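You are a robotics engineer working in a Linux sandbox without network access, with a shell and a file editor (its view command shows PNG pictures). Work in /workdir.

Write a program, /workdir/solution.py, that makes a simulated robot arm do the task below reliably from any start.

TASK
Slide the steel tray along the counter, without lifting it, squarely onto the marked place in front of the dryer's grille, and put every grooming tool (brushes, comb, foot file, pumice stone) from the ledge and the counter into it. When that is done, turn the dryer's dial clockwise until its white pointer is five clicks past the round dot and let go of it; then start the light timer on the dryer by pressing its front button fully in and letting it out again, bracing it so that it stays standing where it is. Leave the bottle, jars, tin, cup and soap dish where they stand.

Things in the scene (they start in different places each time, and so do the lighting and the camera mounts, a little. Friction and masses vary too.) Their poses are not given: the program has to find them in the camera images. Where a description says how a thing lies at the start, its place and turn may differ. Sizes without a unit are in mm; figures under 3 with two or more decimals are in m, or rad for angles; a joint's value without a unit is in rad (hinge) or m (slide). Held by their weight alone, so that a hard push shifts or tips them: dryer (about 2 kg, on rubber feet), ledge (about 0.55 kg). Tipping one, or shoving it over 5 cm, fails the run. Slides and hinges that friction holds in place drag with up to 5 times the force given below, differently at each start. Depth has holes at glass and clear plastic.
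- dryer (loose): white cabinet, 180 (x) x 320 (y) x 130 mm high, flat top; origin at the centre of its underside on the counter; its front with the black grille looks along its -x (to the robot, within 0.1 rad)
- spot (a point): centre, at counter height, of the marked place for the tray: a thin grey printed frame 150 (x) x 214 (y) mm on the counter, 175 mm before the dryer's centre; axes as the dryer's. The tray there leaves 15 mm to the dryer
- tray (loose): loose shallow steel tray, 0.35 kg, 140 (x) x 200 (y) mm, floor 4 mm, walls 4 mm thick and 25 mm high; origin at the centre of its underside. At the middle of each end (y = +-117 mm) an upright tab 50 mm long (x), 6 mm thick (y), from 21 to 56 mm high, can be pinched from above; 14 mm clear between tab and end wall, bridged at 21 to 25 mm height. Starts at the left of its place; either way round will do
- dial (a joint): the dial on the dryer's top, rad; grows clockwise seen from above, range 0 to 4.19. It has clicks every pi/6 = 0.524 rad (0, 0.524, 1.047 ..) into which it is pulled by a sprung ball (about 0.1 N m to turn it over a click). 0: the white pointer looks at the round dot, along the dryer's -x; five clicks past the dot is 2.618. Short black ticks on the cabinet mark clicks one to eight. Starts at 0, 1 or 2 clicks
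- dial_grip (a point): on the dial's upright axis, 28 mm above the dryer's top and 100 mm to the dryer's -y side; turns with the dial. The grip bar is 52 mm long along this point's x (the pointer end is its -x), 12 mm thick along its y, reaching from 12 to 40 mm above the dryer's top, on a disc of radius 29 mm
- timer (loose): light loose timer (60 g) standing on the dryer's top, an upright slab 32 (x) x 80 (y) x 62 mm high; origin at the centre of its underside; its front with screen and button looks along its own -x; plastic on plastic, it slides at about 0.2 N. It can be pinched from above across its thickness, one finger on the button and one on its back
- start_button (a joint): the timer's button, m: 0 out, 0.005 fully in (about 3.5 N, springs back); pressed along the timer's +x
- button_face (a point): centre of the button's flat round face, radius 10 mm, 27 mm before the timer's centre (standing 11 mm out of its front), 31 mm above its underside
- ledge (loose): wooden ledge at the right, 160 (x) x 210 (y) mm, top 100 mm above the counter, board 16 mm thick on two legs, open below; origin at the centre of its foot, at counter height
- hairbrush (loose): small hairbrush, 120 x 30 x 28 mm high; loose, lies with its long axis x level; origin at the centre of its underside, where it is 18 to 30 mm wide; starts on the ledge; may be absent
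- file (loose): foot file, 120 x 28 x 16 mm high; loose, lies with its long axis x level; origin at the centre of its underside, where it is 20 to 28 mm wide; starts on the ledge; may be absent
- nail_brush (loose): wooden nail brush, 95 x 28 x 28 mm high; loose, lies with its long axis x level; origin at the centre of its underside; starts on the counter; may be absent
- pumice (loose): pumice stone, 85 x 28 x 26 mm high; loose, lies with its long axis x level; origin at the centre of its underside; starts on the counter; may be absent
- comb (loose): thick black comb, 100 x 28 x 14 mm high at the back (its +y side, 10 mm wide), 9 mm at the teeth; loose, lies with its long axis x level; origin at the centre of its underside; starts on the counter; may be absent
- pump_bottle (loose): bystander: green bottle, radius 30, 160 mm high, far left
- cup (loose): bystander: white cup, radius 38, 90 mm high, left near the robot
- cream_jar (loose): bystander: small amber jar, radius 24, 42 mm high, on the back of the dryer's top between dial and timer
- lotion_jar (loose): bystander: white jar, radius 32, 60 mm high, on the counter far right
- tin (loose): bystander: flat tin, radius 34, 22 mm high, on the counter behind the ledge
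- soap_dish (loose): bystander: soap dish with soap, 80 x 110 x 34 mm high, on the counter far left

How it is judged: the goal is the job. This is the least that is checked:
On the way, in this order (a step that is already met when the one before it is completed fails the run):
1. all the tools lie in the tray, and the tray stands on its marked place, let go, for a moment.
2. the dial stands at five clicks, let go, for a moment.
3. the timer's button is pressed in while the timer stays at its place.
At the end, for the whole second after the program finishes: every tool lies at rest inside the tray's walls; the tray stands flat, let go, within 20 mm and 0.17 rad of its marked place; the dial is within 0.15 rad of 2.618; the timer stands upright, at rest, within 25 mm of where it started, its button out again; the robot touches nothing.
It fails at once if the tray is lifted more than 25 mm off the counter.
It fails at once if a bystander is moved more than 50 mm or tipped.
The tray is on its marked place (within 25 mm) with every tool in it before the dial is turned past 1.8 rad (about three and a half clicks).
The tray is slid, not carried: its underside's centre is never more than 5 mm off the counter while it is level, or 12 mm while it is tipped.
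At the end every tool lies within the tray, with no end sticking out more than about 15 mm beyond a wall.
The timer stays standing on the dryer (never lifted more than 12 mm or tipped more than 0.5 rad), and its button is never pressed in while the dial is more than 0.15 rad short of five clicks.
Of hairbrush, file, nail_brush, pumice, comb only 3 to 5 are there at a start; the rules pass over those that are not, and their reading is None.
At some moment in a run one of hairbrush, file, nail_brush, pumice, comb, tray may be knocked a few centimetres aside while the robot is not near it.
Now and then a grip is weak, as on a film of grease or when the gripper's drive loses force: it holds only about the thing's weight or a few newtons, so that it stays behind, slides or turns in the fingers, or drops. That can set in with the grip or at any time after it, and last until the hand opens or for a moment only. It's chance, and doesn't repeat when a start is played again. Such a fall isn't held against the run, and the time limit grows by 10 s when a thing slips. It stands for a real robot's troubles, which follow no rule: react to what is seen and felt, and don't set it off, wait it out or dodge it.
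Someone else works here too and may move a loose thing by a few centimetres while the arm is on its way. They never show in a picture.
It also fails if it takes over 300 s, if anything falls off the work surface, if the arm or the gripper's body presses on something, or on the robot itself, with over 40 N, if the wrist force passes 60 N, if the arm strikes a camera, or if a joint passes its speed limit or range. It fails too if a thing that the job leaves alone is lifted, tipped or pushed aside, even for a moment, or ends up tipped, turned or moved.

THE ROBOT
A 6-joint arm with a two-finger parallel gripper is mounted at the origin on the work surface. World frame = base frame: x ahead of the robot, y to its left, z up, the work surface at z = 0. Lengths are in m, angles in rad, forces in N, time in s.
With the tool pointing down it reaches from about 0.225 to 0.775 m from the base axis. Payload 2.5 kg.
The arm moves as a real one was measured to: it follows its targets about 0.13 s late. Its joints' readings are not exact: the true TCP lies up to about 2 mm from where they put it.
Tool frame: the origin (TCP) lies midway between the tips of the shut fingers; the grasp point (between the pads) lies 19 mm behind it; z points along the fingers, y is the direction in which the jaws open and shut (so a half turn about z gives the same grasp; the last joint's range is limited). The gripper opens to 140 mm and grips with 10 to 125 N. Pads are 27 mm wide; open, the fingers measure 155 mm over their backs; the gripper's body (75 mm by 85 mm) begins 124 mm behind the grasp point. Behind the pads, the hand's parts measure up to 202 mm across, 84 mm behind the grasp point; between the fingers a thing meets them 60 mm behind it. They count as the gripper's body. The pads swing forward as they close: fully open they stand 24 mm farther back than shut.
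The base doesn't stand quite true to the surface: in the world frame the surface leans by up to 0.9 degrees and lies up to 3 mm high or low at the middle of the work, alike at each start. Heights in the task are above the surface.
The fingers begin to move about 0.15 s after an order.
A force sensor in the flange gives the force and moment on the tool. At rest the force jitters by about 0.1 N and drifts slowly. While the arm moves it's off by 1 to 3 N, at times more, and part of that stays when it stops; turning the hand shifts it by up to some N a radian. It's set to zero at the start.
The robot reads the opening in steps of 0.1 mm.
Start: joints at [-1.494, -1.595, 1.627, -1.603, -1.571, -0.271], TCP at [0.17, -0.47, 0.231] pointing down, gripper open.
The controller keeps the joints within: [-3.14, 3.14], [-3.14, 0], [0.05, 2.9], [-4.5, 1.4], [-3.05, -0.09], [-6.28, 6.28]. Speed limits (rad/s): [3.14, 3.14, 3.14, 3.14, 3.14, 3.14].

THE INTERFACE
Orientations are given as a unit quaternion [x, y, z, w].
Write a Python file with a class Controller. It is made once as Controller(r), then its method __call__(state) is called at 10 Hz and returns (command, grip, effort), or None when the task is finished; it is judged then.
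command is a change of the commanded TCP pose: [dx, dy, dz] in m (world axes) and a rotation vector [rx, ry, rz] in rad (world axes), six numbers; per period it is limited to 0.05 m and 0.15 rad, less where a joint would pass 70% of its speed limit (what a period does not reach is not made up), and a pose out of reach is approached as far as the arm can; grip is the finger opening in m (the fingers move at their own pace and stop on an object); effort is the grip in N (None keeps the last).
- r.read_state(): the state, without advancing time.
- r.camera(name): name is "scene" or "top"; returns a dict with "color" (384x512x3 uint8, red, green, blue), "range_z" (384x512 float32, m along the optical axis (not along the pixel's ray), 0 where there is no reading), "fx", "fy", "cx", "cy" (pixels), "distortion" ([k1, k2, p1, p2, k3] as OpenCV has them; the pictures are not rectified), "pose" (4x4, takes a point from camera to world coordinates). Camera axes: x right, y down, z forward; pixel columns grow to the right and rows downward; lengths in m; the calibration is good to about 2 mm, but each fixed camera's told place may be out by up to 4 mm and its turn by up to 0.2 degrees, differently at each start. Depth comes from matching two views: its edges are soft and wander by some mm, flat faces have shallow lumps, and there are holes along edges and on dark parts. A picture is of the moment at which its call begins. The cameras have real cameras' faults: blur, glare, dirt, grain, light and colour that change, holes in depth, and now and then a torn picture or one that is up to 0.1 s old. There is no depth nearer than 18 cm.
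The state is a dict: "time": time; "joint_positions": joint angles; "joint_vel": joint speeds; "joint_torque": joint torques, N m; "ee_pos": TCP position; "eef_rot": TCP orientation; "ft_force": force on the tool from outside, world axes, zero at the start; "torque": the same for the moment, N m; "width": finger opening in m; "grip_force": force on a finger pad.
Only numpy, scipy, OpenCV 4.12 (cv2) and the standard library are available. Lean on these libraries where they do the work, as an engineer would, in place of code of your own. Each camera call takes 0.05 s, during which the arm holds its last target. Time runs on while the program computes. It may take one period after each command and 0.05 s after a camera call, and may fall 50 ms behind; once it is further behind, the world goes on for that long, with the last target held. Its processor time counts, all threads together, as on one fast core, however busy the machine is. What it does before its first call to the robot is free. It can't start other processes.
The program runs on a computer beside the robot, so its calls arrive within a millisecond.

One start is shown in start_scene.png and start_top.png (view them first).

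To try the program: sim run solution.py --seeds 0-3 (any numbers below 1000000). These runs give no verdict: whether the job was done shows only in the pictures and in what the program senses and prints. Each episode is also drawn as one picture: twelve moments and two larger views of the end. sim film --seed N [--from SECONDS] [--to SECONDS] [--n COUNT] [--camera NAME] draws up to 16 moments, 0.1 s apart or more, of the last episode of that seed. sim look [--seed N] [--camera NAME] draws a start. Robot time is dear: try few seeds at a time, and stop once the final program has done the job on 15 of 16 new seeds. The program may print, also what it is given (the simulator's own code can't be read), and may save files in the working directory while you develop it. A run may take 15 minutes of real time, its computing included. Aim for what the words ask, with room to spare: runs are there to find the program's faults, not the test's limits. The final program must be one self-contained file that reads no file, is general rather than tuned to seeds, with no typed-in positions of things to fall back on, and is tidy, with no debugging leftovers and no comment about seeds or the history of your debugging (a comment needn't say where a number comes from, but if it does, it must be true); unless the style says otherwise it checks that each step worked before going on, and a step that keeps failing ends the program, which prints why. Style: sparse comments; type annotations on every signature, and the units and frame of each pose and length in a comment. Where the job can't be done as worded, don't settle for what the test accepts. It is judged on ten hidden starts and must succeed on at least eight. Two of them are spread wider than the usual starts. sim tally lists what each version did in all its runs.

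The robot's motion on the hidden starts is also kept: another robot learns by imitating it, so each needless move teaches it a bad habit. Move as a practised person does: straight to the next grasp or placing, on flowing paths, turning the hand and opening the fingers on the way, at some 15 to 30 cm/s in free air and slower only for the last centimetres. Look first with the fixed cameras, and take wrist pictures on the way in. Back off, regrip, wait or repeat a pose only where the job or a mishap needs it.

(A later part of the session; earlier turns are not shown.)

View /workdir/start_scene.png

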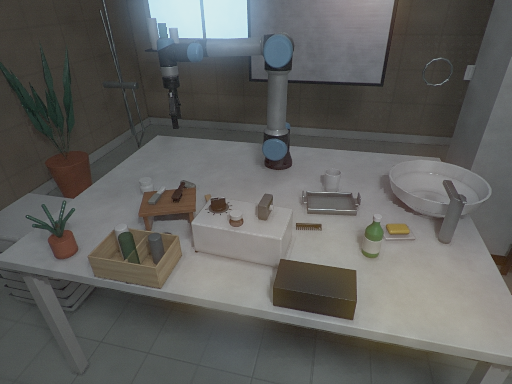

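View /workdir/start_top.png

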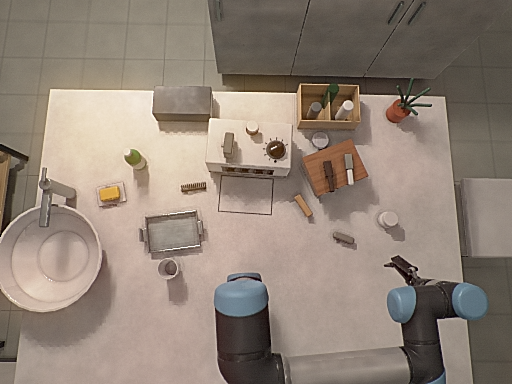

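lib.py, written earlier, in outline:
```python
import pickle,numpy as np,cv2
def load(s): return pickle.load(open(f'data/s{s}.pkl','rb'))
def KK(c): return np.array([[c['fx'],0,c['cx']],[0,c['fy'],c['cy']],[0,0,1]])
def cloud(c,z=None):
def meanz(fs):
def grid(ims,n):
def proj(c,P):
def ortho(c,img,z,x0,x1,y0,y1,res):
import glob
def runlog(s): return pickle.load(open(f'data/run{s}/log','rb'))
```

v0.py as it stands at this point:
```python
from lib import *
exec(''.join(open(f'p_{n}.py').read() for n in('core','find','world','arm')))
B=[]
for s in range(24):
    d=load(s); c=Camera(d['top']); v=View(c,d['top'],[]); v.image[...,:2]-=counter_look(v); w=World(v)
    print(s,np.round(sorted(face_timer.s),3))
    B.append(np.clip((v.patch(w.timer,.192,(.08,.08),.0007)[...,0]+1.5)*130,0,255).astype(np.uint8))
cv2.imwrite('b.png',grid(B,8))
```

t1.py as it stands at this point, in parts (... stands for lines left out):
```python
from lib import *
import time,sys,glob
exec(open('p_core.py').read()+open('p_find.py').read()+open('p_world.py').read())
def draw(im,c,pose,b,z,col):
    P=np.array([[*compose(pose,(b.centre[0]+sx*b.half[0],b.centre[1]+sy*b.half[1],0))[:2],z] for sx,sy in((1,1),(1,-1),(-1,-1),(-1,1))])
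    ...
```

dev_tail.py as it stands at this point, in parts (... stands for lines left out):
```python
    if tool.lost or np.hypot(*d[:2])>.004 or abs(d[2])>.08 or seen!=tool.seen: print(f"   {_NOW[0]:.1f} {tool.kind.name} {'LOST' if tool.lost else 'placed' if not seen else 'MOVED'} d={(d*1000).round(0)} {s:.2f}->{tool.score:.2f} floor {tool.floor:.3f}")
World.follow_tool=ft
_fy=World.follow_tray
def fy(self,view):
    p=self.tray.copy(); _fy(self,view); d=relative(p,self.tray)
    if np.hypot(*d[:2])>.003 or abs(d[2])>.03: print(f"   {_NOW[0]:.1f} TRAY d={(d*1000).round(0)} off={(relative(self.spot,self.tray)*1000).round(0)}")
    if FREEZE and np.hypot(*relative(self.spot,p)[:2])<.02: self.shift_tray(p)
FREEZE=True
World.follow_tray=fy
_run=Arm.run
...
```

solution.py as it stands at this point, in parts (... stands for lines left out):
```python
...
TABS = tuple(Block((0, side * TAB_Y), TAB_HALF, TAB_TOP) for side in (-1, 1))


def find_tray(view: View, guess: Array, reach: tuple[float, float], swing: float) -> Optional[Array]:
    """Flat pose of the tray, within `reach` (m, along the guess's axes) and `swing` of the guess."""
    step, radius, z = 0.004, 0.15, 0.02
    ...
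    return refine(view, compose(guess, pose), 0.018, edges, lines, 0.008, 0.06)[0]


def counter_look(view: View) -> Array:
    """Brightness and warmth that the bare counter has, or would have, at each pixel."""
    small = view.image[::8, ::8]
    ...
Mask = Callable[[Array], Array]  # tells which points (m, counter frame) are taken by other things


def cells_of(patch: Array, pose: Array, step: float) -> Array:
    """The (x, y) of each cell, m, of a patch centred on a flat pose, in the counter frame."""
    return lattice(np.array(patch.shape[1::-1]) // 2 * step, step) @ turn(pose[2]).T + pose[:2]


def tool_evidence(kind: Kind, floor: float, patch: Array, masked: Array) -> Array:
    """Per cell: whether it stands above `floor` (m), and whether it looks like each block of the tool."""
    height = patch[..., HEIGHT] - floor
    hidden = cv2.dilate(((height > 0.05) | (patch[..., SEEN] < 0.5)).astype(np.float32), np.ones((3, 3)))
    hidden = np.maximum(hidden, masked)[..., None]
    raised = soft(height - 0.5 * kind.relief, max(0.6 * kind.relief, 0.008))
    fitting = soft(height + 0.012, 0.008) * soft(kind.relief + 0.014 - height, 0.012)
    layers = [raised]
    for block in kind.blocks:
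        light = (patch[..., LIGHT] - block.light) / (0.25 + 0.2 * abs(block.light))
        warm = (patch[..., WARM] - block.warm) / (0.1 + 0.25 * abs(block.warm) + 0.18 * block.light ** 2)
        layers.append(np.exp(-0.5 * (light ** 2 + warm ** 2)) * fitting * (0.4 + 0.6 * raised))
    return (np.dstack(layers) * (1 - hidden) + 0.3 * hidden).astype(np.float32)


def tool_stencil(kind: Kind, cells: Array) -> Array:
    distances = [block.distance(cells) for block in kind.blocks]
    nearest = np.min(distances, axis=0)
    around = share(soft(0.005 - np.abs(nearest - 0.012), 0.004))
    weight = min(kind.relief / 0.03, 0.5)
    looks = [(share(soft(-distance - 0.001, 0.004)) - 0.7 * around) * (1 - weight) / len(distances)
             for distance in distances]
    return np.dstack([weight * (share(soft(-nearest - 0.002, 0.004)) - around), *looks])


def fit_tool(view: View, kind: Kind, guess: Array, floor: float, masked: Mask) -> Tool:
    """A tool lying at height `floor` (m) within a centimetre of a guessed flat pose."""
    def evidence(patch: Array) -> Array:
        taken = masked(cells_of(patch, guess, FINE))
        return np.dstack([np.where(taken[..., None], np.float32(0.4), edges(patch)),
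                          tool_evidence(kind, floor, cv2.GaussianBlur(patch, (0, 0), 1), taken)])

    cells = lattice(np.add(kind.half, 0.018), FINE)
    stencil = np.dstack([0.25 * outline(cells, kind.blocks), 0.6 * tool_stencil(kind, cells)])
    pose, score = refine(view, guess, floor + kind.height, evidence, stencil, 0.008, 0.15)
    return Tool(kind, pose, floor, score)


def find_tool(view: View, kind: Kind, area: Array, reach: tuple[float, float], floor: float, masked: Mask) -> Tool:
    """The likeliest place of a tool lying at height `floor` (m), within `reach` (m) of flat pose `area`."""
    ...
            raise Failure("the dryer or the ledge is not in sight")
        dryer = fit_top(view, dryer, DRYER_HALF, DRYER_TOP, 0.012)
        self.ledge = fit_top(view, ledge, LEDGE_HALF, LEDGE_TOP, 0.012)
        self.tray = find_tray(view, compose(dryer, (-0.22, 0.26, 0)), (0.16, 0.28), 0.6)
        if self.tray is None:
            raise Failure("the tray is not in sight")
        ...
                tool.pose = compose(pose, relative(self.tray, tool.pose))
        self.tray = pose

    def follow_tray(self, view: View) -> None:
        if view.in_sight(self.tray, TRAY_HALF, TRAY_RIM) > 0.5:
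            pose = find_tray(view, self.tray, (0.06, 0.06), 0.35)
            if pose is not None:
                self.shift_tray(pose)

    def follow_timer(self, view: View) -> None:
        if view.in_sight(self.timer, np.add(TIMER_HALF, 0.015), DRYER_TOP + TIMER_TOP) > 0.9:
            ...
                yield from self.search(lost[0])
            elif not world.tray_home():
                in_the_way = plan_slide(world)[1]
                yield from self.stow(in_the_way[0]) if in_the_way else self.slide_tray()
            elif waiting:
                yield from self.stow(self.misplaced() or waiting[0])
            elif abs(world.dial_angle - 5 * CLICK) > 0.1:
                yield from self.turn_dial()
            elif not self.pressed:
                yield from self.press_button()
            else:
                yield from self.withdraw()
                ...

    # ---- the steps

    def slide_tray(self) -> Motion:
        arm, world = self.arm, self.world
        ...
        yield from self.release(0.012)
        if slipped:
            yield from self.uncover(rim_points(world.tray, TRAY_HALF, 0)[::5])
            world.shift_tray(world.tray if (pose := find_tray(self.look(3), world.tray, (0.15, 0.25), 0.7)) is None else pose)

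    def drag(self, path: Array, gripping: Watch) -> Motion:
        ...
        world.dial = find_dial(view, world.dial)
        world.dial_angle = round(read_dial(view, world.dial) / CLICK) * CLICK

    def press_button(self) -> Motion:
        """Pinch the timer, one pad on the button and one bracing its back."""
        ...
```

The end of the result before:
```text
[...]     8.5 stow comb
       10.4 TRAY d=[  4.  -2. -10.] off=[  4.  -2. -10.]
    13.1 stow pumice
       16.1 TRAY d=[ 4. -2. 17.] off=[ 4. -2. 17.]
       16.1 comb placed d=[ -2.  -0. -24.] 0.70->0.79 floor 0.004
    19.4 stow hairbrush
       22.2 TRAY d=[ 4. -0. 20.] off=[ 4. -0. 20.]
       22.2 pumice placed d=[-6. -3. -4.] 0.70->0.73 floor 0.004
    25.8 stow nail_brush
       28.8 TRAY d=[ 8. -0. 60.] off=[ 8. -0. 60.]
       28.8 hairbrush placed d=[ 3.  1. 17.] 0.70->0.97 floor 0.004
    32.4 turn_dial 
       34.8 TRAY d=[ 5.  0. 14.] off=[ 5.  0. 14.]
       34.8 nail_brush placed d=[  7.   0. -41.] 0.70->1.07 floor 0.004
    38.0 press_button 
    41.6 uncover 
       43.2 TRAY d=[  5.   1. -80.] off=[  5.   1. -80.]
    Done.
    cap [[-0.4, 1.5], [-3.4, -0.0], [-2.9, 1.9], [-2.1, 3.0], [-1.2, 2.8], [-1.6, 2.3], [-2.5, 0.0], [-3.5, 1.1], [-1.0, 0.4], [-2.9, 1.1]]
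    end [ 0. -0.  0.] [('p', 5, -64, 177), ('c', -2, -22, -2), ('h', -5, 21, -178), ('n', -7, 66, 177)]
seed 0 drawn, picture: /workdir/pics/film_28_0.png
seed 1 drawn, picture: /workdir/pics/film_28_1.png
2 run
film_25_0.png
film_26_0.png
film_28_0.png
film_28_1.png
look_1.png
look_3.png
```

View /workdir/pics/film_28_0.png

```bash
cd /workdir; cat > v1.py <<'E'
from lib import *
import sys
exec(open('solution.py').read())
o=[]
for s in sys.argv[1:]:
    V=runviews(s); c=Camera(V[0][1]); w=None
    for st,fr,pose,tools,tray in V:
        v=View(c,fr,arm_links(pose,st['width'])); v.image[...,:2]-=counter_look(v)
        if w is None: w=World(v)
        if len(fr)<3 or tray is None or np.hypot(*(tray-w.spot)[:2])>.05: continue
        p=v.patch(w.spot+[0,0,np.pi/2],.025,(.16,.12),.001)[:,::-1]
        a=cv2.cvtColor(np.clip((p[...,0]+1.5)*130,0,255).astype(np.uint8),cv2.COLOR_GRAY2BGR); a[p[...,3]<.5,2]=200
        for x in (60,260):
            for y in (50,190): cv2.circle(a,(x,y),1,(0,255,0))
        o+=[a,cv2.applyColorMap(np.clip((p[...,2]+.01)/.06*255,0,255).astype(np.uint8),cv2.COLORMAP_TURBO)]
cv2.imwrite('a.png',grid(o,6))
E
python3 v1.py 0 1
```

View /workdir/a.png

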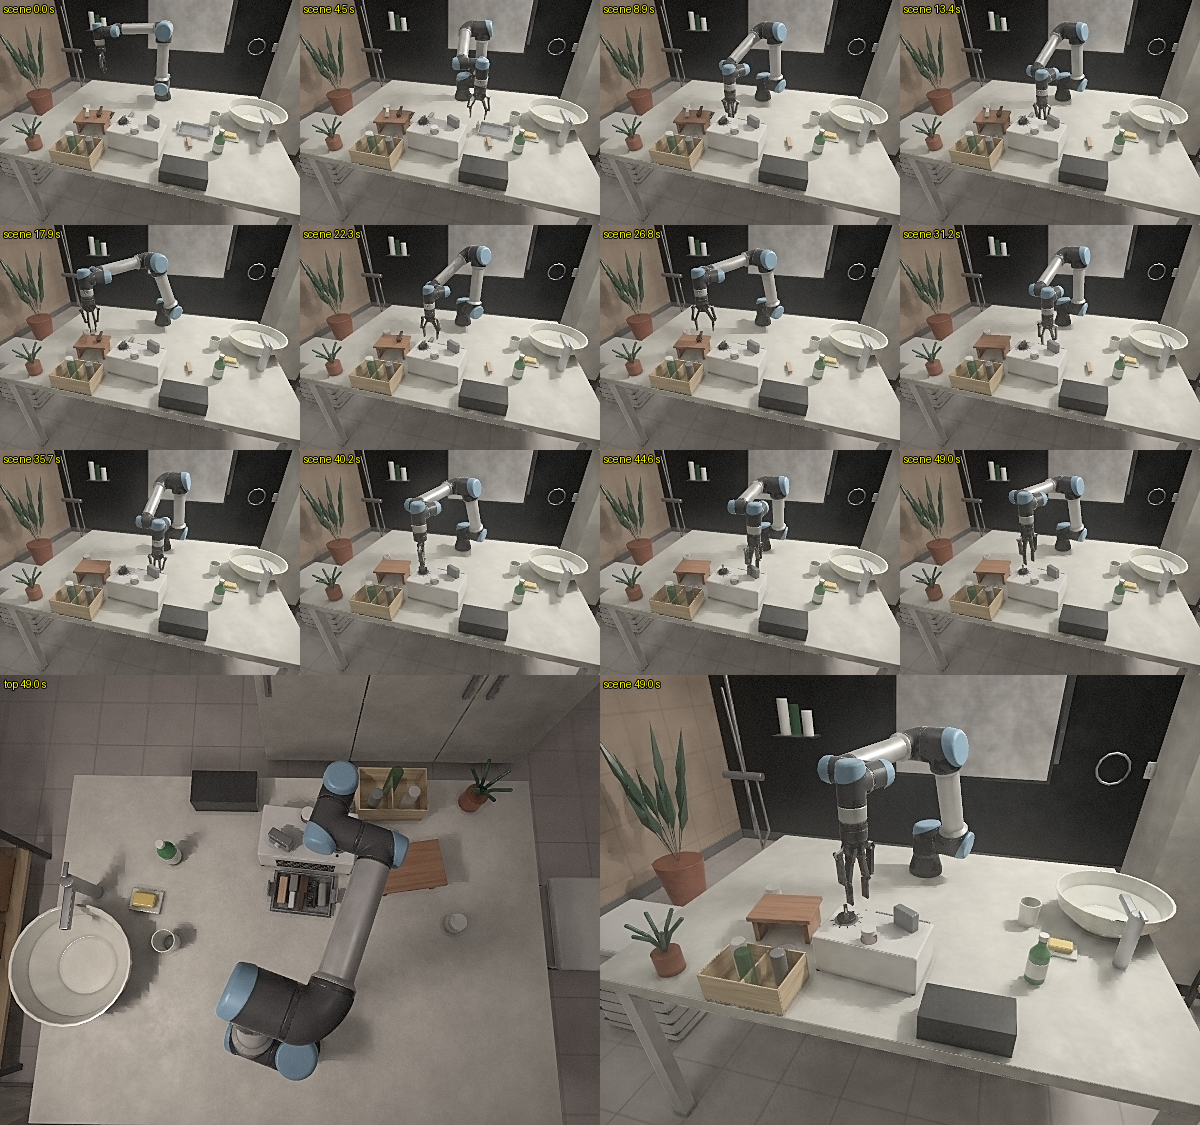

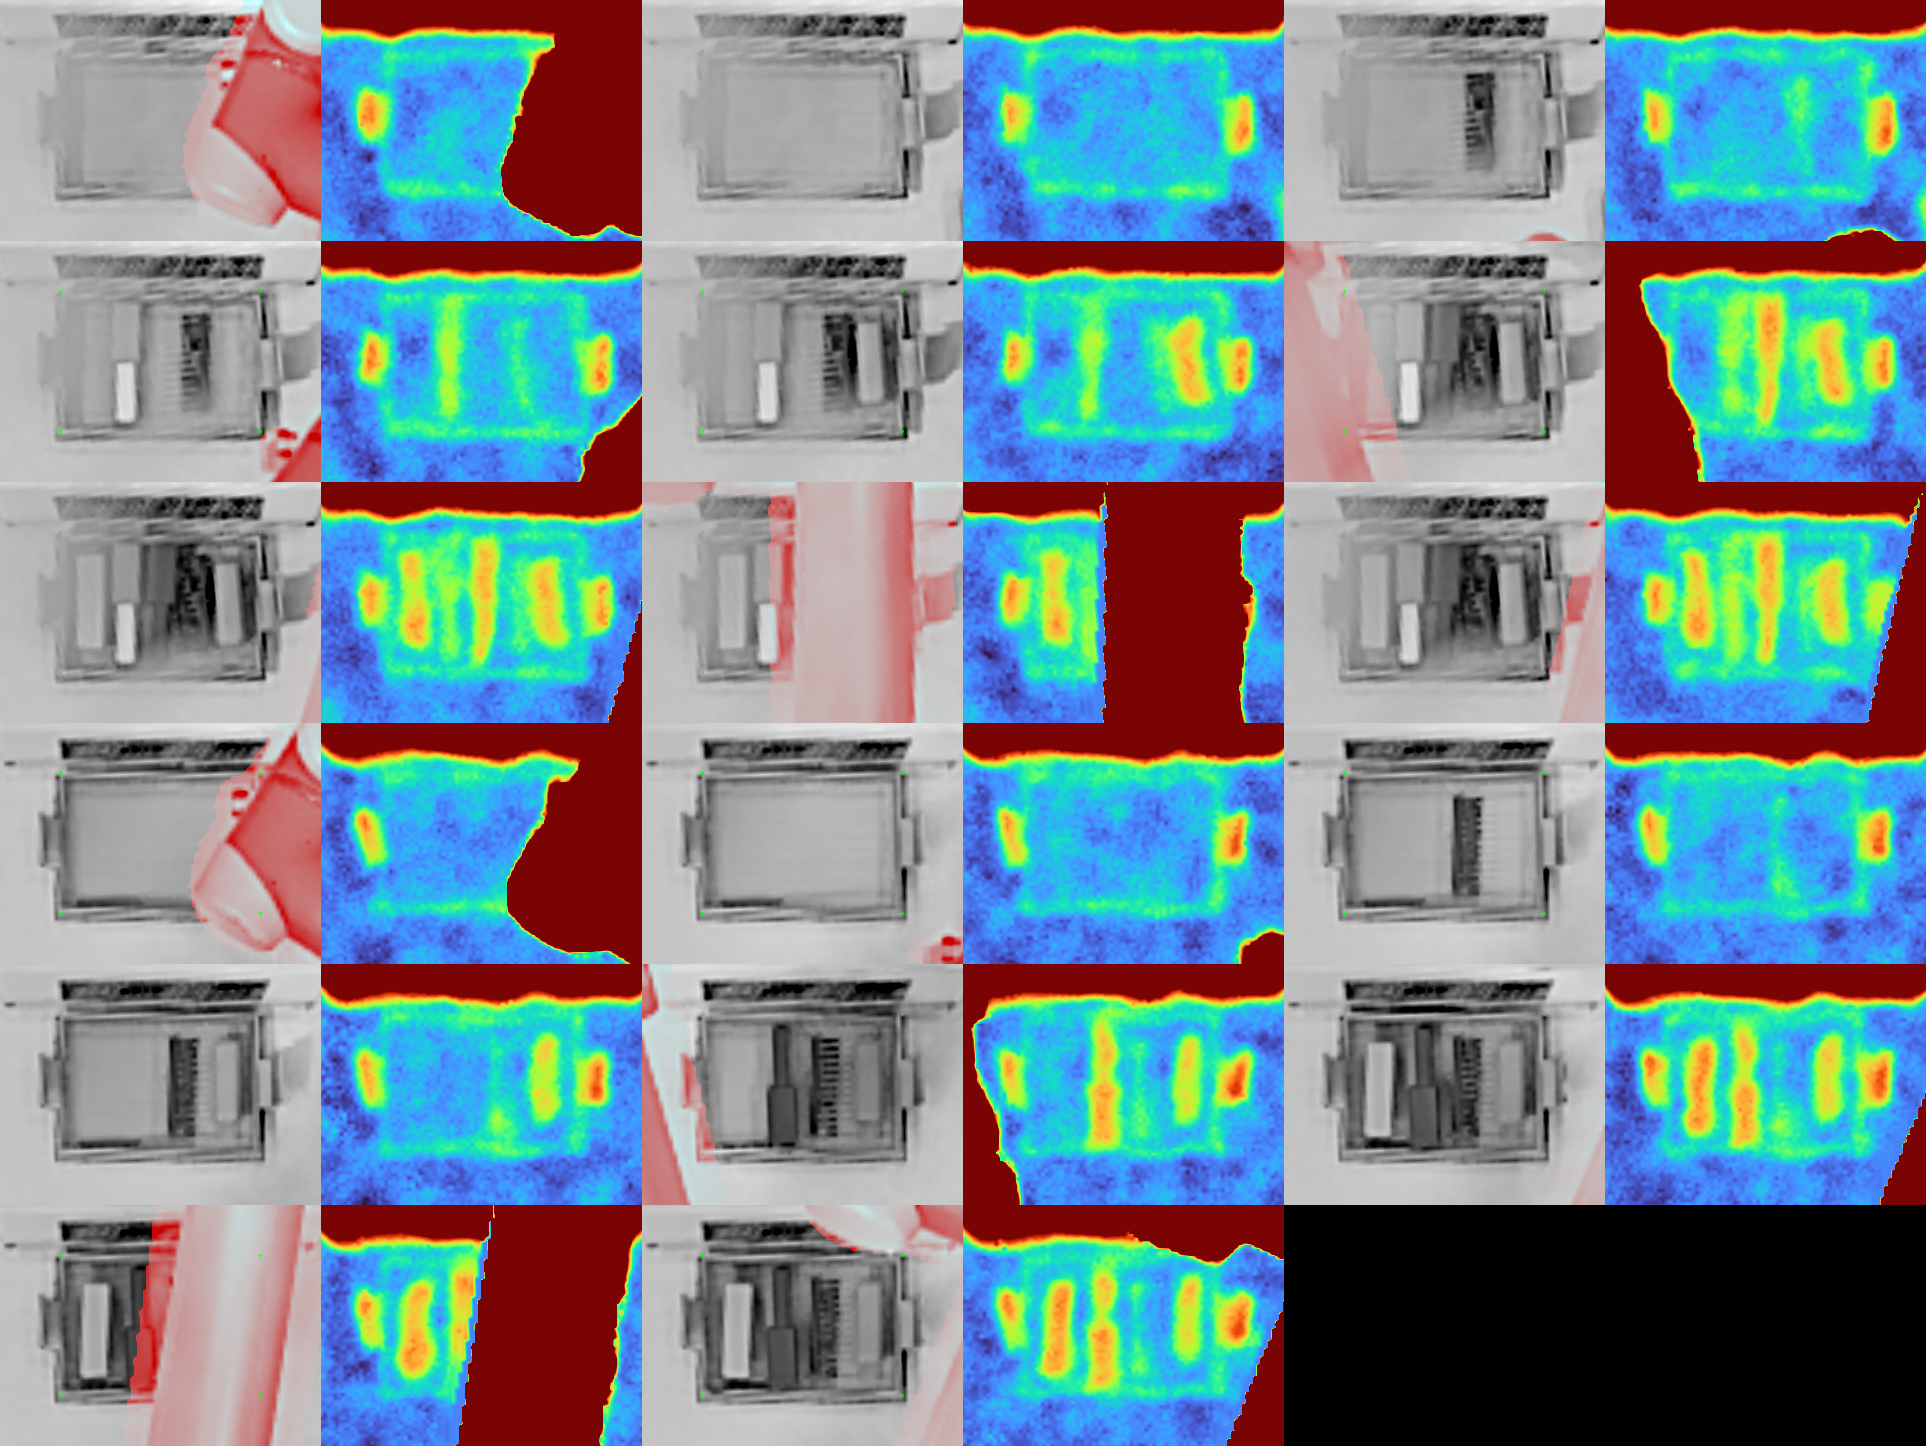

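```bash
cd /workdir; python3 - <<'E'
s=open('p_find.py').read()
a=s.index('def find_tray');b=s.index('def counter_look')
s=s[:a]+'''def cells_of(patch: Array, pose: Array, step: float) -> Array:
    """The (x, y) of each cell, m, of a patch centred on a flat pose, in the counter frame."""
    return lattice(np.array(patch.shape[1::-1]) // 2 * step, step) @ turn(pose[2]).T + pose[:2]


def find_tray(view: View, dryer: Array, guess: Array, reach: tuple[float, float], swing: float) -> Optional[Array]:
    """Flat pose of the tray, within `reach` (m, along the guess's axes) and `swing` of the guess."""
    step, radius, z = 0.004, 0.15, 0.018

    def relief(patch: Array, pose: Array, cell: float) -> Array:
        """Votes, 0 where hidden, for standing as high as a tab and as high as the rim."""
        height = cv2.GaussianBlur(patch[..., HEIGHT], (0, 0), 0.002 / cell)
        clear = ((height < 0.06) & (patch[..., SEEN] > 0.5)).astype(np.float32)
        clear = cv2.erode(clear, np.ones((2 * round(0.008 / cell) + 1,) * 2))
        clear *= box_distance(cells_of(patch, pose, cell), dryer, DRYER_HALF) > 0.008
        return np.dstack([soft(height - 0.022, 0.022) - 0.5, soft(height - 0.007, 0.012) - 0.5]) * clear[..., None]

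    def stencil(pose: Array, cells: Array) -> Array:
        walls = box_distance(cells, np.zeros(3), TRAY_HALF) + TRAY_WALL / 2
        shift = (view.camera.onto(np.append(pose[:2], 0.045), z) - pose[:2]) @ turn(pose[2])
        tabs = np.min([tab.distance(cells - shift) for tab in TABS], axis=0)
        outside = soft(0.006 - np.abs(walls - 0.016), 0.004) * (tabs > 0.018)
        by_tabs = soft(0.005 - np.abs(tabs - 0.018), 0.004) * (walls > -0.002)
        return np.dstack([share(soft(0.003 - tabs, 0.004)) - share(by_tabs),
                          share(soft(0.004 - np.abs(walls), 0.004)) - share(outside)])

    coarse = relief(view.patch(guess, z, np.add(reach, radius), step), guess, step)
    pose, score = sweep(coarse, partial(stencil, guess), radius, step, np.linspace(-swing, swing, 2 * int(swing / 0.07) + 3))
    find_tray.s=score
    if score < 0.6:
        return None
    pose = compose(guess, pose)

    def evidence(patch: Array) -> Array:
        apart = box_distance(cells_of(patch, pose, FINE), dryer, DRYER_HALF)[..., None] > 0.008
        return np.dstack([np.where(apart, edges(patch), np.float32(0.4)), relief(patch, pose, FINE)])

    cells = lattice(np.add(TRAY_HALF, (0.024, 0.044)), FINE)
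    walls = Block((0, 0), tuple(np.subtract(TRAY_HALF, TRAY_WALL / 2)), TRAY_RIM)
    return refine(view, pose, z, evidence, np.dstack([outline(cells, [walls], 0.003), stencil(pose, cells)]), 0.008, 0.075)[0]


'''+s[b:]
a=s.rindex('def cells_of');b=s.index('def tool_evidence')
s=s[:a]+s[b:]
open('p_find.py','w').write(s)
s=open('p_world.py').read()
s=s.replace("find_tray(view, compose(dryer,","find_tray(view, dryer, compose(dryer,")
s=s.replace('''    def follow_tray(self, view: View) -> None:
        if view.in_sight(self.tray, TRAY_HALF, TRAY_RIM) > 0.5:
            pose = find_tray(view, self.tray, (0.06, 0.06), 0.35)
            if pose is not None:
                self.shift_tray(pose)
''','''    def follow_tray(self, view: View, reach: float = 0.06) -> None:
        """Look for the tray within `reach` (m); a shift as small as the picture's noise is not believed."""
        sight = view.in_sight(self.tray, (TRAY_HALF[0], TAB_Y), TRAY_RIM)
        pose = find_tray(view, self.dryer, self.tray, (reach, reach), 0.2 + 3 * reach) if sight > 0.45 else None
        if pose is not None:
            off = relative(self.tray, pose)
            if np.hypot(*off[:2]) * sight > 0.006 or abs(off[2]) * sight > 0.06:
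                self.shift_tray(pose)
''')
open('p_world.py','w').write(s)
s=open('p_task.py').read()
s=s.replace("world.shift_tray(world.tray if (pose := find_tray(self.look(3), world.tray, (0.15, 0.25), 0.7)) is None else pose)","world.follow_tray(self.look(3), 0.2)")
open('p_task.py','w').write(s)
s=open('dev_tail.py').read().replace("FREEZE=True","FREEZE=False").replace("def fy(self,view):","def fy(self,view,*a):").replace("_fy(self,view);","_fy(self,view,*a);")
open('dev_tail.py','w').write(s)
E
cat > mk.sh <<'E'
cat p_core.py p_find.py p_world.py p_arm.py p_task.py > solution.py
E
sh mk.sh; cat > t3.py <<'E'
from lib import *
import sys,time
exec(open('solution.py').read())
for s in sys.argv[1:]:
    V=runviews(s); c=Camera(V[0][1]); w=None
    for st,fr,pose,tools,tray in V:
        v=View(c,fr,arm_links(pose,st['width'])); v.image[...,:2]-=counter_look(v)
        if w is None: w=World(v); continue
        t=time.process_time();p=find_tray(v,w.dryer,tray,(.06,.06),.38);t=time.process_time()-t
        print(s,round(st['time'],1),len(fr),round(v.in_sight(tray,(.07,.117),.025),2),round(find_tray.s,2),None if p is None else (relative(tray,p)*1000).round(0),round(t,3))
E
python3 t3.py 0 1; cat > v0.py <<'E'
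from lib import *
exec(open('solution.py').read())
res=pickle.load(open('data/res.pkl','rb'))
for s in range(24):
    d=load(s); c=Camera(d['top']); v=View(c,d['top'],[]); v.image[...,:2]-=counter_look(v); w=World(v)
    print(s,round(find_tray.s,2),(relative(res[s]['tr'],w.tray)*1000).round(0),end=' | ')
print()
for st,p,w,ph in runlog(1):
    if (ph=='slide_tray' and st['time']>4.5) or (ph in('turn_dial','press_button') and p[2]<.158): print(ph[:5],round(st['time'],2),p[:4].round(4),round(w,3),round(st['width'],4),st['ft_force'].round(1),st['torque'].round(2),round(st['grip_force'],1))
E
python3 v0.py
```

```text
0 1.0 1 1.0 1.22 [ -1.  -3. -14.] 0.102
0 1.9 1 1.0 1.27 [ -1.  -2. -18.] 0.1
0 2.9 1 1.0 1.28 [ -1.  -4. -14.] 0.101
0 3.8 1 0.95 0.92 [  0.   0. -12.] 0.104
0 4.1 1 0.71 0.68 [0. 1. 9.] 0.094
0 4.3 1 0.49 0.71 [-0. -1.  4.] 0.109
0 5.2 3 0.42 0.65 [ 0. -1.  6.] 0.102
0 8.3 3 0.65 0.59 None 0.042
0 10.9 3 1.0 1.09 [ -4.  -4. -21.] 0.094
0 13.8 1 0.28 0.5 None 0.033
0 14.8 1 0.48 0.58 None 0.033
0 15.2 1 0.99 0.79 [ -3.  -4. -14.] 0.103
0 16.9 3 1.0 1.16 [ -4.  -4. -21.] 0.104
0 22.7 3 1.0 1.14 [ -4.  -4. -15.] 0.115
0 25.2 1 0.43 0.56 None 0.034
0 26.1 1 0.6 0.58 None 0.043
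0 27.6 3 1.0 1.1 [ -3.  -3. -18.] 0.109
0 30.7 1 0.14 0.31 None 0.043
0 31.6 1 0.01 0.24 None 0.043
0 33.2 3 0.79 0.71 [ -3.  -2. -13.] 0.11
0 38.3 3 1.0 1.11 [ -3.  -4. -14.] 0.11
0 42.0 1 1.0 1.07 [ -4.  -2. -12.] 0.106
0 42.8 1 1.0 0.91 [ -4.  -2. -19.] 0.106
0 43.0 1 0.9 0.67 [ -5.  -4. -11.] 0.108
0 44.5 3 0.36 0.52 None 0.042
0 47.4 3 0.99 0.8 [ -4.  -4. -19.] 0.104
1 1.3 1 1.0 1.22 [-1.  2.  2.] 0.109
1 2.2 1 1.0 1.19 [0. 1. 9.] 0.101
1 3.2 1 1.0 1.15 [-1.  2.  8.] 0.106
1 4.1 1 0.88 0.8 [-1.  1. 11.] 0.102
1 4.4 1 0.65 0.69 [-2.  1.  0.] 0.096
1 5.2 3 0.55 0.64 [-0. -0. 15.] 0.099
1 8.0 3 0.69 0.53 None 0.04
1 10.4 3 1.0 1.09 [4. 1. 7.] 0.1
1 13.1 1 0.28 0.55 None 0.04
1 13.3 1 0.27 0.51 None 0.039
1 13.6 1 0.24 0.45 None 0.035
1 14.4 1 0.87 0.68 [ 4. -0.  2.] 0.092
1 16.1 3 1.0 1.09 [ 4.  0. 10.] 0.089
1 19.4 1 0.47 0.42 None 0.04
1 20.4 1 0.75 0.44 None 0.036
1 20.6 1 0.99 0.79 [ 4.  0. 10.] 0.098
1 22.2 3 1.0 1.2 [ 4. -0.  7.] 0.087
1 25.8 1 0.22 0.51 None 0.035
1 26.7 1 0.13 0.22 None 0.034
1 27.1 1 0.11 0.38 None 0.034
1 28.8 3 0.94 0.75 [ 4.  1. -8.] 0.088
1 34.8 3 1.0 1.16 [ 4.  1. -6.] 0.093
1 38.0 1 1.0 1.0 [ 4.  1. -1.] 0.103
1 38.9 1 0.95 0.79 [  4.   0. -13.] 0.098
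1 40.2 3 0.41 0.57 None 0.037
1 43.2 3 1.0 1.01 [ 3.  0. -3.] 0.105
0 1.35 [ -1.  -2. -22.] | 1 1.24 [-1.  1.  1.] | 2 1.31 [0. 2. 1.] | 3 1.21 [ 1. -0.  2.] | 4 1.27 [ 2.  1. 10.] | 5 1.24 [  0.  -1. -10.] | 6 1.27 [-1.  0.  2.] | 7 1.33 [ 1. -0.  6.] | 8 1.32 [0. 1. 1.] | 9 1.3 [1. 0. 1.] | 10 1.21 [-1. -1. -7.] | 11 1.23 [-1.  1. -7.] | 12 1.25 [ 2.  0. 18.] | 13 1.38 [ 1. -1. -2.] | 14 1.35 [0. 1. 3.] | 15 1.29 [-0.  0.  8.] | 16 1.34 [2. 0. 5.] | 17 1.3 [ 3.  1. 16.] | 18 1.26 [-1.  1.  5.] | 19 1.35 [ 1. -0.  2.] | 20 1.19 [0. 1. 5.] | 21 1.27 [0. 1. 3.] | 22 1.3 [-0.  1.  8.] | 23 1.36 [ 0. -1. -3.] | 
slide 4.51 [0.4036 0.0731 0.0601 0.0898] 0.09 0.09 [1.4 4.8 1.1] [ 0.07 -0.01  0.07] 0.0
slide 4.61 [0.4036 0.0731 0.0503 0.0898] 0.09 0.09 [2.2 4.8 1.1] [ 0.15 -0.05  0.07] 0.0
slide 4.71 [0.4036 0.0731 0.0433 0.0898] 0.09 0.09 [ 2.2  3.3 -0.8] [ 0.08 -0.    0.08] 0.0
slide 4.81 [0.4036 0.0731 0.0383 0.0898] 0.09 0.09 [1.4 4.6 0.3] [ 0.05 -0.02  0.08] 0.0
slide 4.91 [0.4036 0.0731 0.036  0.0898] 0.09 0.09 [ 0.9  4.2 -0.3] [ 0.06 -0.01  0.07] 0.0
slide 5.01 [0.4036 0.0731 0.036  0.0898] 0.0 0.09 [0.8 4.4 0.1] [0.05 0.   0.08] 0.0
slide 5.11 [0.4036 0.0731 0.036  0.0898] 0.0 0.09 [1.5 4.5 0.3] [ 0.05 -0.01  0.08] 0.0
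slide 5.21 [0.4005 0.072  0.036  0.0898] 0.0 0.08 [1.6 4.6 0.5] [ 0.05 -0.02  0.08] 0.0
slide 5.59 [0.4005 0.072  0.036  0.0898] 0.0 0.0036 [1.5 4.9 3.2] [0.03 0.04 0.09] 46.1
slide 5.69 [0.4015 0.0685 0.036  0.0873] 0.0 0.0036 [1.3 4.7 3.4] [0.04 0.04 0.08] 46.1
slide 5.79 [0.404  0.0598 0.036  0.0815] 0.0 0.0036 [0.6 6.8 3.7] [0.62 0.2  0.1 ] 46.2
slide 5.89 [0.4081 0.0457 0.036  0.0722] 0.0 0.0036 [0.  7.3 2.9] [0.67 0.23 0.12] 46.2
slide 5.99 [0.4123 0.0312 0.036  0.0629] 0.0 0.0036 [-1.1  6.4  3.6] [0.69 0.23 0.12] 46.2
slide 6.09 [0.4167 0.0166 0.036  0.0539] 0.0 0.0036 [0.8 7.  2.8] [0.55 0.2  0.12] 46.1
slide 6.19 [0.421  0.002  0.036  0.0452] 0.0 0.0036 [0.7 7.3 2.8] [0.51 0.2  0.11] 46.1
slide 6.29 [ 0.4254 -0.0125  0.036   0.0369] 0.0 0.0036 [1.2 6.1 3. ] [0.5  0.19 0.11] 46.2
slide 6.39 [ 0.4298 -0.0271  0.036   0.0289] 0.0 0.0036 [0.1 7.  3.7] [0.51 0.19 0.11] 46.2
slide 6.49 [ 0.4343 -0.0416  0.036   0.0214] 0.0 0.0036 [1.2 5.4 2.9] [0.53 0.18 0.1 ] 46.2
slide 6.59 [ 0.4388 -0.0562  0.036   0.0142] 0.0 0.0036 [0.5 5.9 3.6] [0.53 0.2  0.1 ] 46.2
slide 6.69 [ 0.4434 -0.0707  0.036   0.0075] 0.0 0.0036 [-0.2  5.2  5.2] [0.54 0.2  0.11] 46.3
slide 6.79 [ 0.448  -0.0852  0.036   0.0013] 0.0 0.0036 [0.4 6.3 3.1] [0.56 0.22 0.11] 46.3
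slide 6.89 [ 0.4527 -0.0997  0.036  -0.0045] 0.0 0.0036 [0.8 5.3 4. ] [0.57 0.22 0.1 ] 46.3
slide 6.99 [ 0.4575 -0.1142  0.036  -0.0097] 0.0 0.0036 [0.9 6.1 4.5] [0.59 0.22 0.11] 46.3
slide 7.09 [ 0.4623 -0.1286  0.036  -0.0143] 0.0 0.0036 [0.5 6.7 4.9] [0.61 0.23 0.1 ] 46.3
slide 7.19 [ 0.467  -0.1428  0.036  -0.0181] 0.0 0.0036 [0.1 6.7 4.6] [0.61 0.23 0.11] 46.3
slide 7.29 [ 0.4709 -0.154   0.036  -0.0205] 0.0 0.0036 [0.7 4.8 5. ] [0.61 0.24 0.1 ] 46.4
slide 7.39 [ 0.4737 -0.162   0.036  -0.0219] 0.0 0.0036 [0.3 5.1 5.4] [0.6  0.23 0.1 ] 46.4
slide 7.49 [ 0.4757 -0.1677  0.036  -0.0226] 0.0 0.0036 [0.9 5.8 7. ] [0.62 0.23 0.1 ] 46.4
slide 7.59 [ 0.4767 -0.1705  0.036  -0.0228] 0.0 0.0036 [0.6 6.  6.3] [0.66 0.26 0.09] 46.5
slide 7.69 [ 0.4775 -0.1727  0.036  -0.0229] 0.0 0.0036 [0.7 5.7 6.9] [0.66 0.28 0.1 ] 46.5
slide 7.79 [ 0.4775 -0.1727  0.036  -0.0229] 0.0 0.0036 [0.4 6.2 8.4] [0.77 0.3  0.1 ] 46.6
slide 7.89 [ 0.4775 -0.1727  0.036  -0.0229] 0.0 0.0036 [0.9 6.3 7.8] [0.77 0.29 0.1 ] 46.7
slide 7.99 [ 0.4778 -0.1718  0.036  -0.0229] 0.016 0.0036 [1.  6.6 8.5] [0.8  0.31 0.1 ] 46.7
slide 8.31 [ 0.4778 -0.1718  0.036  -0.0229] 0.016 0.0036 [0.8 6.7 8.2] [0.79 0.33 0.09] 46.6
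slide 8.41 [ 0.4778 -0.1718  0.036  -0.0229] 0.016 0.0133 [1.6 4.4 0.2] [ 0.05 -0.    0.07] 0.0
turn_ 32.35 [ 0.4827  0.0102  0.0231 -0.0229] 0.036 0.0362 [1.3 3.9 0.4] [ 0.04 -0.01  0.06] 0.0
turn_ 32.45 [ 0.4827  0.0102  0.0335 -0.0229] 0.036 0.0362 [ 1.1  4.2 -0.2] [ 0.04 -0.    0.07] 0.0
turn_ 32.55 [ 0.4827  0.0102  0.051  -0.0229] 0.036 0.0362 [ 1.   3.9 -1. ] [0.04 0.   0.06] 0.0
turn_ 32.65 [ 0.4827  0.0102  0.0719 -0.0229] 0.036 0.0362 [ 1.7  3.5 -2. ] [0.04 0.01 0.08] 0.0
turn_ 32.75 [ 0.4837  0.0057  0.0889 -0.0315] 0.05 0.0362 [0.5 3.5 0.4] [ 0.04 -0.01  0.07] 0.0
turn_ 32.85 [ 0.4881 -0.0091  0.1064 -0.0622] 0.05 0.0362 [1.6 4.3 1.1] [0.11 0.01 0.08] 0.0
turn_ 32.95 [ 0.4955 -0.0281  0.1222 -0.1056] 0.05 0.0462 [0.6 6.  1.4] [0.21 0.05 0.08] 0.0
turn_ 33.05 [ 0.5049 -0.0473  0.136  -0.1532] 0.05 0.0501 [0.6 5.4 1.1] [0.15 0.05 0.07] 0.0
turn_ 33.15 [ 0.5161 -0.066   0.1487 -0.2034] 0.05 0.0501 [-0.2  5.5  0.9] [0.08 0.03 0.07] 0.0
turn_ 34.25 [ 0.6334 -0.1596  0.1553 -0.5465] 0.05 0.0501 [1.1 1.5 0.9] [ 0.02 -0.03  0.04] 0.0
turn_ 34.35 [ 0.6334 -0.1596  0.1502 -0.5465] 0.05 0.0501 [ 1.9  1.2 -0.4] [ 0.02 -0.01  0.05] 0.0
turn_ 34.45 [ 0.6334 -0.1596  0.148  -0.5465] 0.05 0.0501 [1.8 2.3 0.1] [ 0.03 -0.01  0.05] 0.0
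turn_ 34.55 [ 0.6334 -0.1596  0.148  -0.5465] 0.0 0.0501 [1.6 2.6 0.2] [ 0.03 -0.01  0.04] 0.0
turn_ 34.65 [ 0.6334 -0.1596  0.148  -0.5465] 0.0 0.0501 [1.5 2.1 0.8] [ 0.03 -0.01  0.05] 0.0
turn_ 34.75 [ 0.6332 -0.1598  0.148  -0.5465] 0.0 0.0401 [1.3 2.1 0.1] [ 0.03 -0.01  0.04] 0.0
turn_ 35.12 [ 0.6332 -0.1598  0.148  -0.5465] 0.0 0.0104 [3.2 5.4 1.8] [ 1.04 -0.52  0.09] 32.8
turn_ 35.23 [ 0.6332 -0.1598  0.148  -0.5683] 0.0 0.0104 [3.1 5.3 1.8] [ 1.03 -0.51  0.09] 32.8
turn_ 35.33 [ 0.6332 -0.1598  0.148  -0.6017] 0.0 0.0104 [3.4 5.1 1.8] [ 1.01 -0.5   0.15] 32.9
turn_ 35.42 [ 0.6332 -0.1598  0.148  -0.6679] 0.0 0.0104 [3.7 5.4 2.5] [ 1.   -0.47  0.26] 32.9
turn_ 35.52 [ 0.6332 -0.1598  0.148  -0.7612] 0.0 0.0104 [3.6 4.8 2.7] [ 0.95 -0.45  0.24] 32.9
turn_ 35.62 [ 0.6332 -0.1598  0.148  -0.8716] 0.0 0.0104 [2.8 4.2 2.5] [ 0.93 -0.36  0.2 ] 32.9
turn_ 35.73 [ 0.6332 -0.1598  0.148  -0.9827] 0.0 0.0104 [1.8 3.7 2.6] [ 0.88 -0.26  0.16] 32.9
turn_ 35.83 [ 0.6332 -0.1598  0.148  -1.0938] 0.0 0.0104 [2.  4.7 2.2] [ 0.84 -0.12  0.12] 32.9
turn_ 35.92 [ 0.6332 -0.1598  0.148  -1.2049] 0.0 0.0104 [0.3 3.9 3.9] [0.81 0.03 0.07] 32.9
turn_ 36.02 [ 0.6332 -0.1598  0.148  -1.316 ] 0.0 0.0104 [-0.1  2.5  2.2] [0.8  0.13 0.18] 32.9
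turn_ 36.12 [ 0.6332 -0.1598  0.148  -1.4271] 0.0 0.0104 [-0.4  1.7  3.2] [0.78 0.34 0.17] 33.0
turn_ 36.23 [ 0.6332 -0.1598  0.148  -1.5382] 0.0 0.0104 [-1.5  2.3  2.6] [0.78 0.52 0.12] 33.0
turn_ 36.33 [ 0.6332 -0.1598  0.148  -1.6493] 0.0 0.0104 [-1.9  1.3  3. ] [0.81 0.69 0.07] 33.0
turn_ 36.42 [ 0.6332 -0.1598  0.148  -1.7603] 0.0 0.0104 [-2.2  1.1  3.9] [0.84 0.87 0.04] 33.0
turn_ 36.52 [ 0.6332 -0.1598  0.148  -1.8714] 0.0 0.0104 [-3.8  2.4  3.7] [0.87 1.01 0.18] 33.1
turn_ 36.62 [ 0.6332 -0.1598  0.148  -1.9825] 0.0 0.0104 [-5.6  2.   4.6] [0.93 1.2  0.14] 33.1
turn_ 36.73 [ 0.6332 -0.1598  0.148  -2.0936] 0.0 0.0104 [-5.5  2.7  4.8] [1.   1.37 0.08] 33.1
turn_ 36.83 [ 0.6332 -0.1598  0.148  -2.2047] 0.0 0.0104 [-7.9  1.9  3.6] [1.07 1.52 0.03] 33.1
turn_ 36.92 [ 0.6332 -0.1598  0.148  -2.3158] 0.0 0.0104 [-7.5  2.7  5.1] [1.17 1.67 0.01] 33.2
turn_ 37.02 [ 0.6332 -0.1598  0.148  -2.4262] 0.0 0.0104 [-8.7  2.9  5.8] [1.25 1.78 0.17] 33.2
turn_ 37.12 [ 0.6332 -0.1598  0.148  -2.5196] 0.0 0.0104 [-9.4  3.1  4.4] [1.35 1.91 0.11] 33.2
turn_ 37.23 [ 0.6332 -0.1598  0.148  -2.5857] 0.0 0.0104 [-10.    3.8   6. ] [1.45 2.03 0.06] 33.2
turn_ 37.33 [ 0.6332 -0.1598  0.148  -2.6191] 0.0 0.0104 [-10.6   4.8   6.2] [1.54 2.11 0.03] 33.2
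turn_ 37.42 [ 0.6332 -0.1598  0.148  -2.6409] 0.0 0.0104 [-10.5   5.7   6.3] [ 1.62  2.17 -0.  ] 33.2
turn_ 37.52 [ 0.6332 -0.1598  0.148  -2.6409] 0.0 0.0104 [-10.9   5.2   5.7] [ 1.65  2.2  -0.01] 33.2
turn_ 37.62 [ 0.6332 -0.1598  0.148  -2.6409] 0.0 0.0104 [-10.9   5.2   6.1] [ 1.67  2.21 -0.02] 33.2
turn_ 37.73 [ 0.6332 -0.1598  0.148  -2.6409] 0.024 0.0104 [-11.5   5.2   5.8] [ 1.67  2.21 -0.02] 33.2
turn_ 37.83 [ 0.6332 -0.1598  0.148  -2.6409] 0.024 0.0104 [-11.3   5.1   6.2] [ 1.67  2.23 -0.02] 33.3
turn_ 37.92 [ 0.6332 -0.1598  0.148  -2.6409] 0.024 0.0204 [-4.2  0.6  0.6] [-0.01 -0.04 -0.02] 0.0
press 38.02 [ 0.6332 -0.1598  0.1513 -2.6409] 0.024 0.0244 [-4.4  0.4  0.2] [ 0.02  0.03 -0.02] 0.0
press 39.83 [ 0.6588  0.0102  0.1562 -2.6806] 0.076 0.076 [-5.3  0.8  0.2] [ 0.03  0.03 -0.02] 0.0
press 39.92 [ 0.6588  0.0102  0.154  -2.6806] 0.076 0.076 [-4.  -0.   0.2] [ 0.03  0.04 -0.03] 0.0
press 40.02 [ 0.6588  0.0102  0.154  -2.6806] 0.054 0.076 [-4.3  0.1 -0.3] [ 0.03  0.03 -0.01] 0.0
press 40.12 [ 0.6588  0.0102  0.154  -2.6806] 0.054 0.076 [-4.8  0.8 -0.2] [ 0.04  0.03 -0.03] 0.0
press 40.23 [ 0.659   0.0098  0.154  -2.6806] 0.05 0.0662 [-4.6  0.9  0.1] [ 0.03  0.04 -0.03] 0.0
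press 40.48 [ 0.659   0.0098  0.154  -2.6806] 0.045 0.0539 [-4.9  0.8  0.7] [ 0.04  0.04 -0.03] 0.0
press 40.58 [ 0.659   0.0098  0.154  -2.6806] 0.04 0.0502 [-4.9  0.5  0.3] [ 0.02  0.04 -0.03] 0.0
press 40.67 [ 0.659   0.0098  0.154  -2.6806] 0.035 0.0453 [-4.8  0.5  0.8] [ 0.03  0.03 -0.02] 0.1
press 40.77 [ 0.659   0.0098  0.154  -2.6806] 0.03 0.0404 [-5.3  1.8  3.1] [ 0.25  0.21 -0.03] 3.0
press 40.88 [ 0.659   0.0098  0.154  -2.6806] 0.03 0.0375 [-5.1  2.   4. ] [ 0.36  0.22 -0.03] 14.9
press 40.98 [ 0.659   0.0098  0.154  -2.6806] 0.03 0.0375 [-4.9  2.1  4.9] [ 0.35  0.24 -0.03] 14.9
press 41.08 [ 0.659   0.0098  0.154  -2.6806] 0.03 0.0375 [-5.4  1.9  4.8] [ 0.35  0.23 -0.03] 14.9
press 41.17 [ 0.659   0.0098  0.154  -2.6806] 0.045 0.0375 [-5.   1.8  4.5] [ 0.34  0.23 -0.03] 14.9
press 41.27 [ 0.659   0.0098  0.154  -2.6806] 0.056 0.0375 [-4.8  1.7  4.8] [ 0.35  0.23 -0.02] 14.9
press 41.38 [ 0.659   0.0098  0.154  -2.6806] 0.056 0.0444 [-4.7  0.8  0.8] [ 0.02  0.05 -0.02] 0.0
press 41.48 [ 0.659   0.0098  0.154  -2.6806] 0.056 0.0542 [-4.9  0.5  0.8] [ 0.03  0.03 -0.04] 0.0
```

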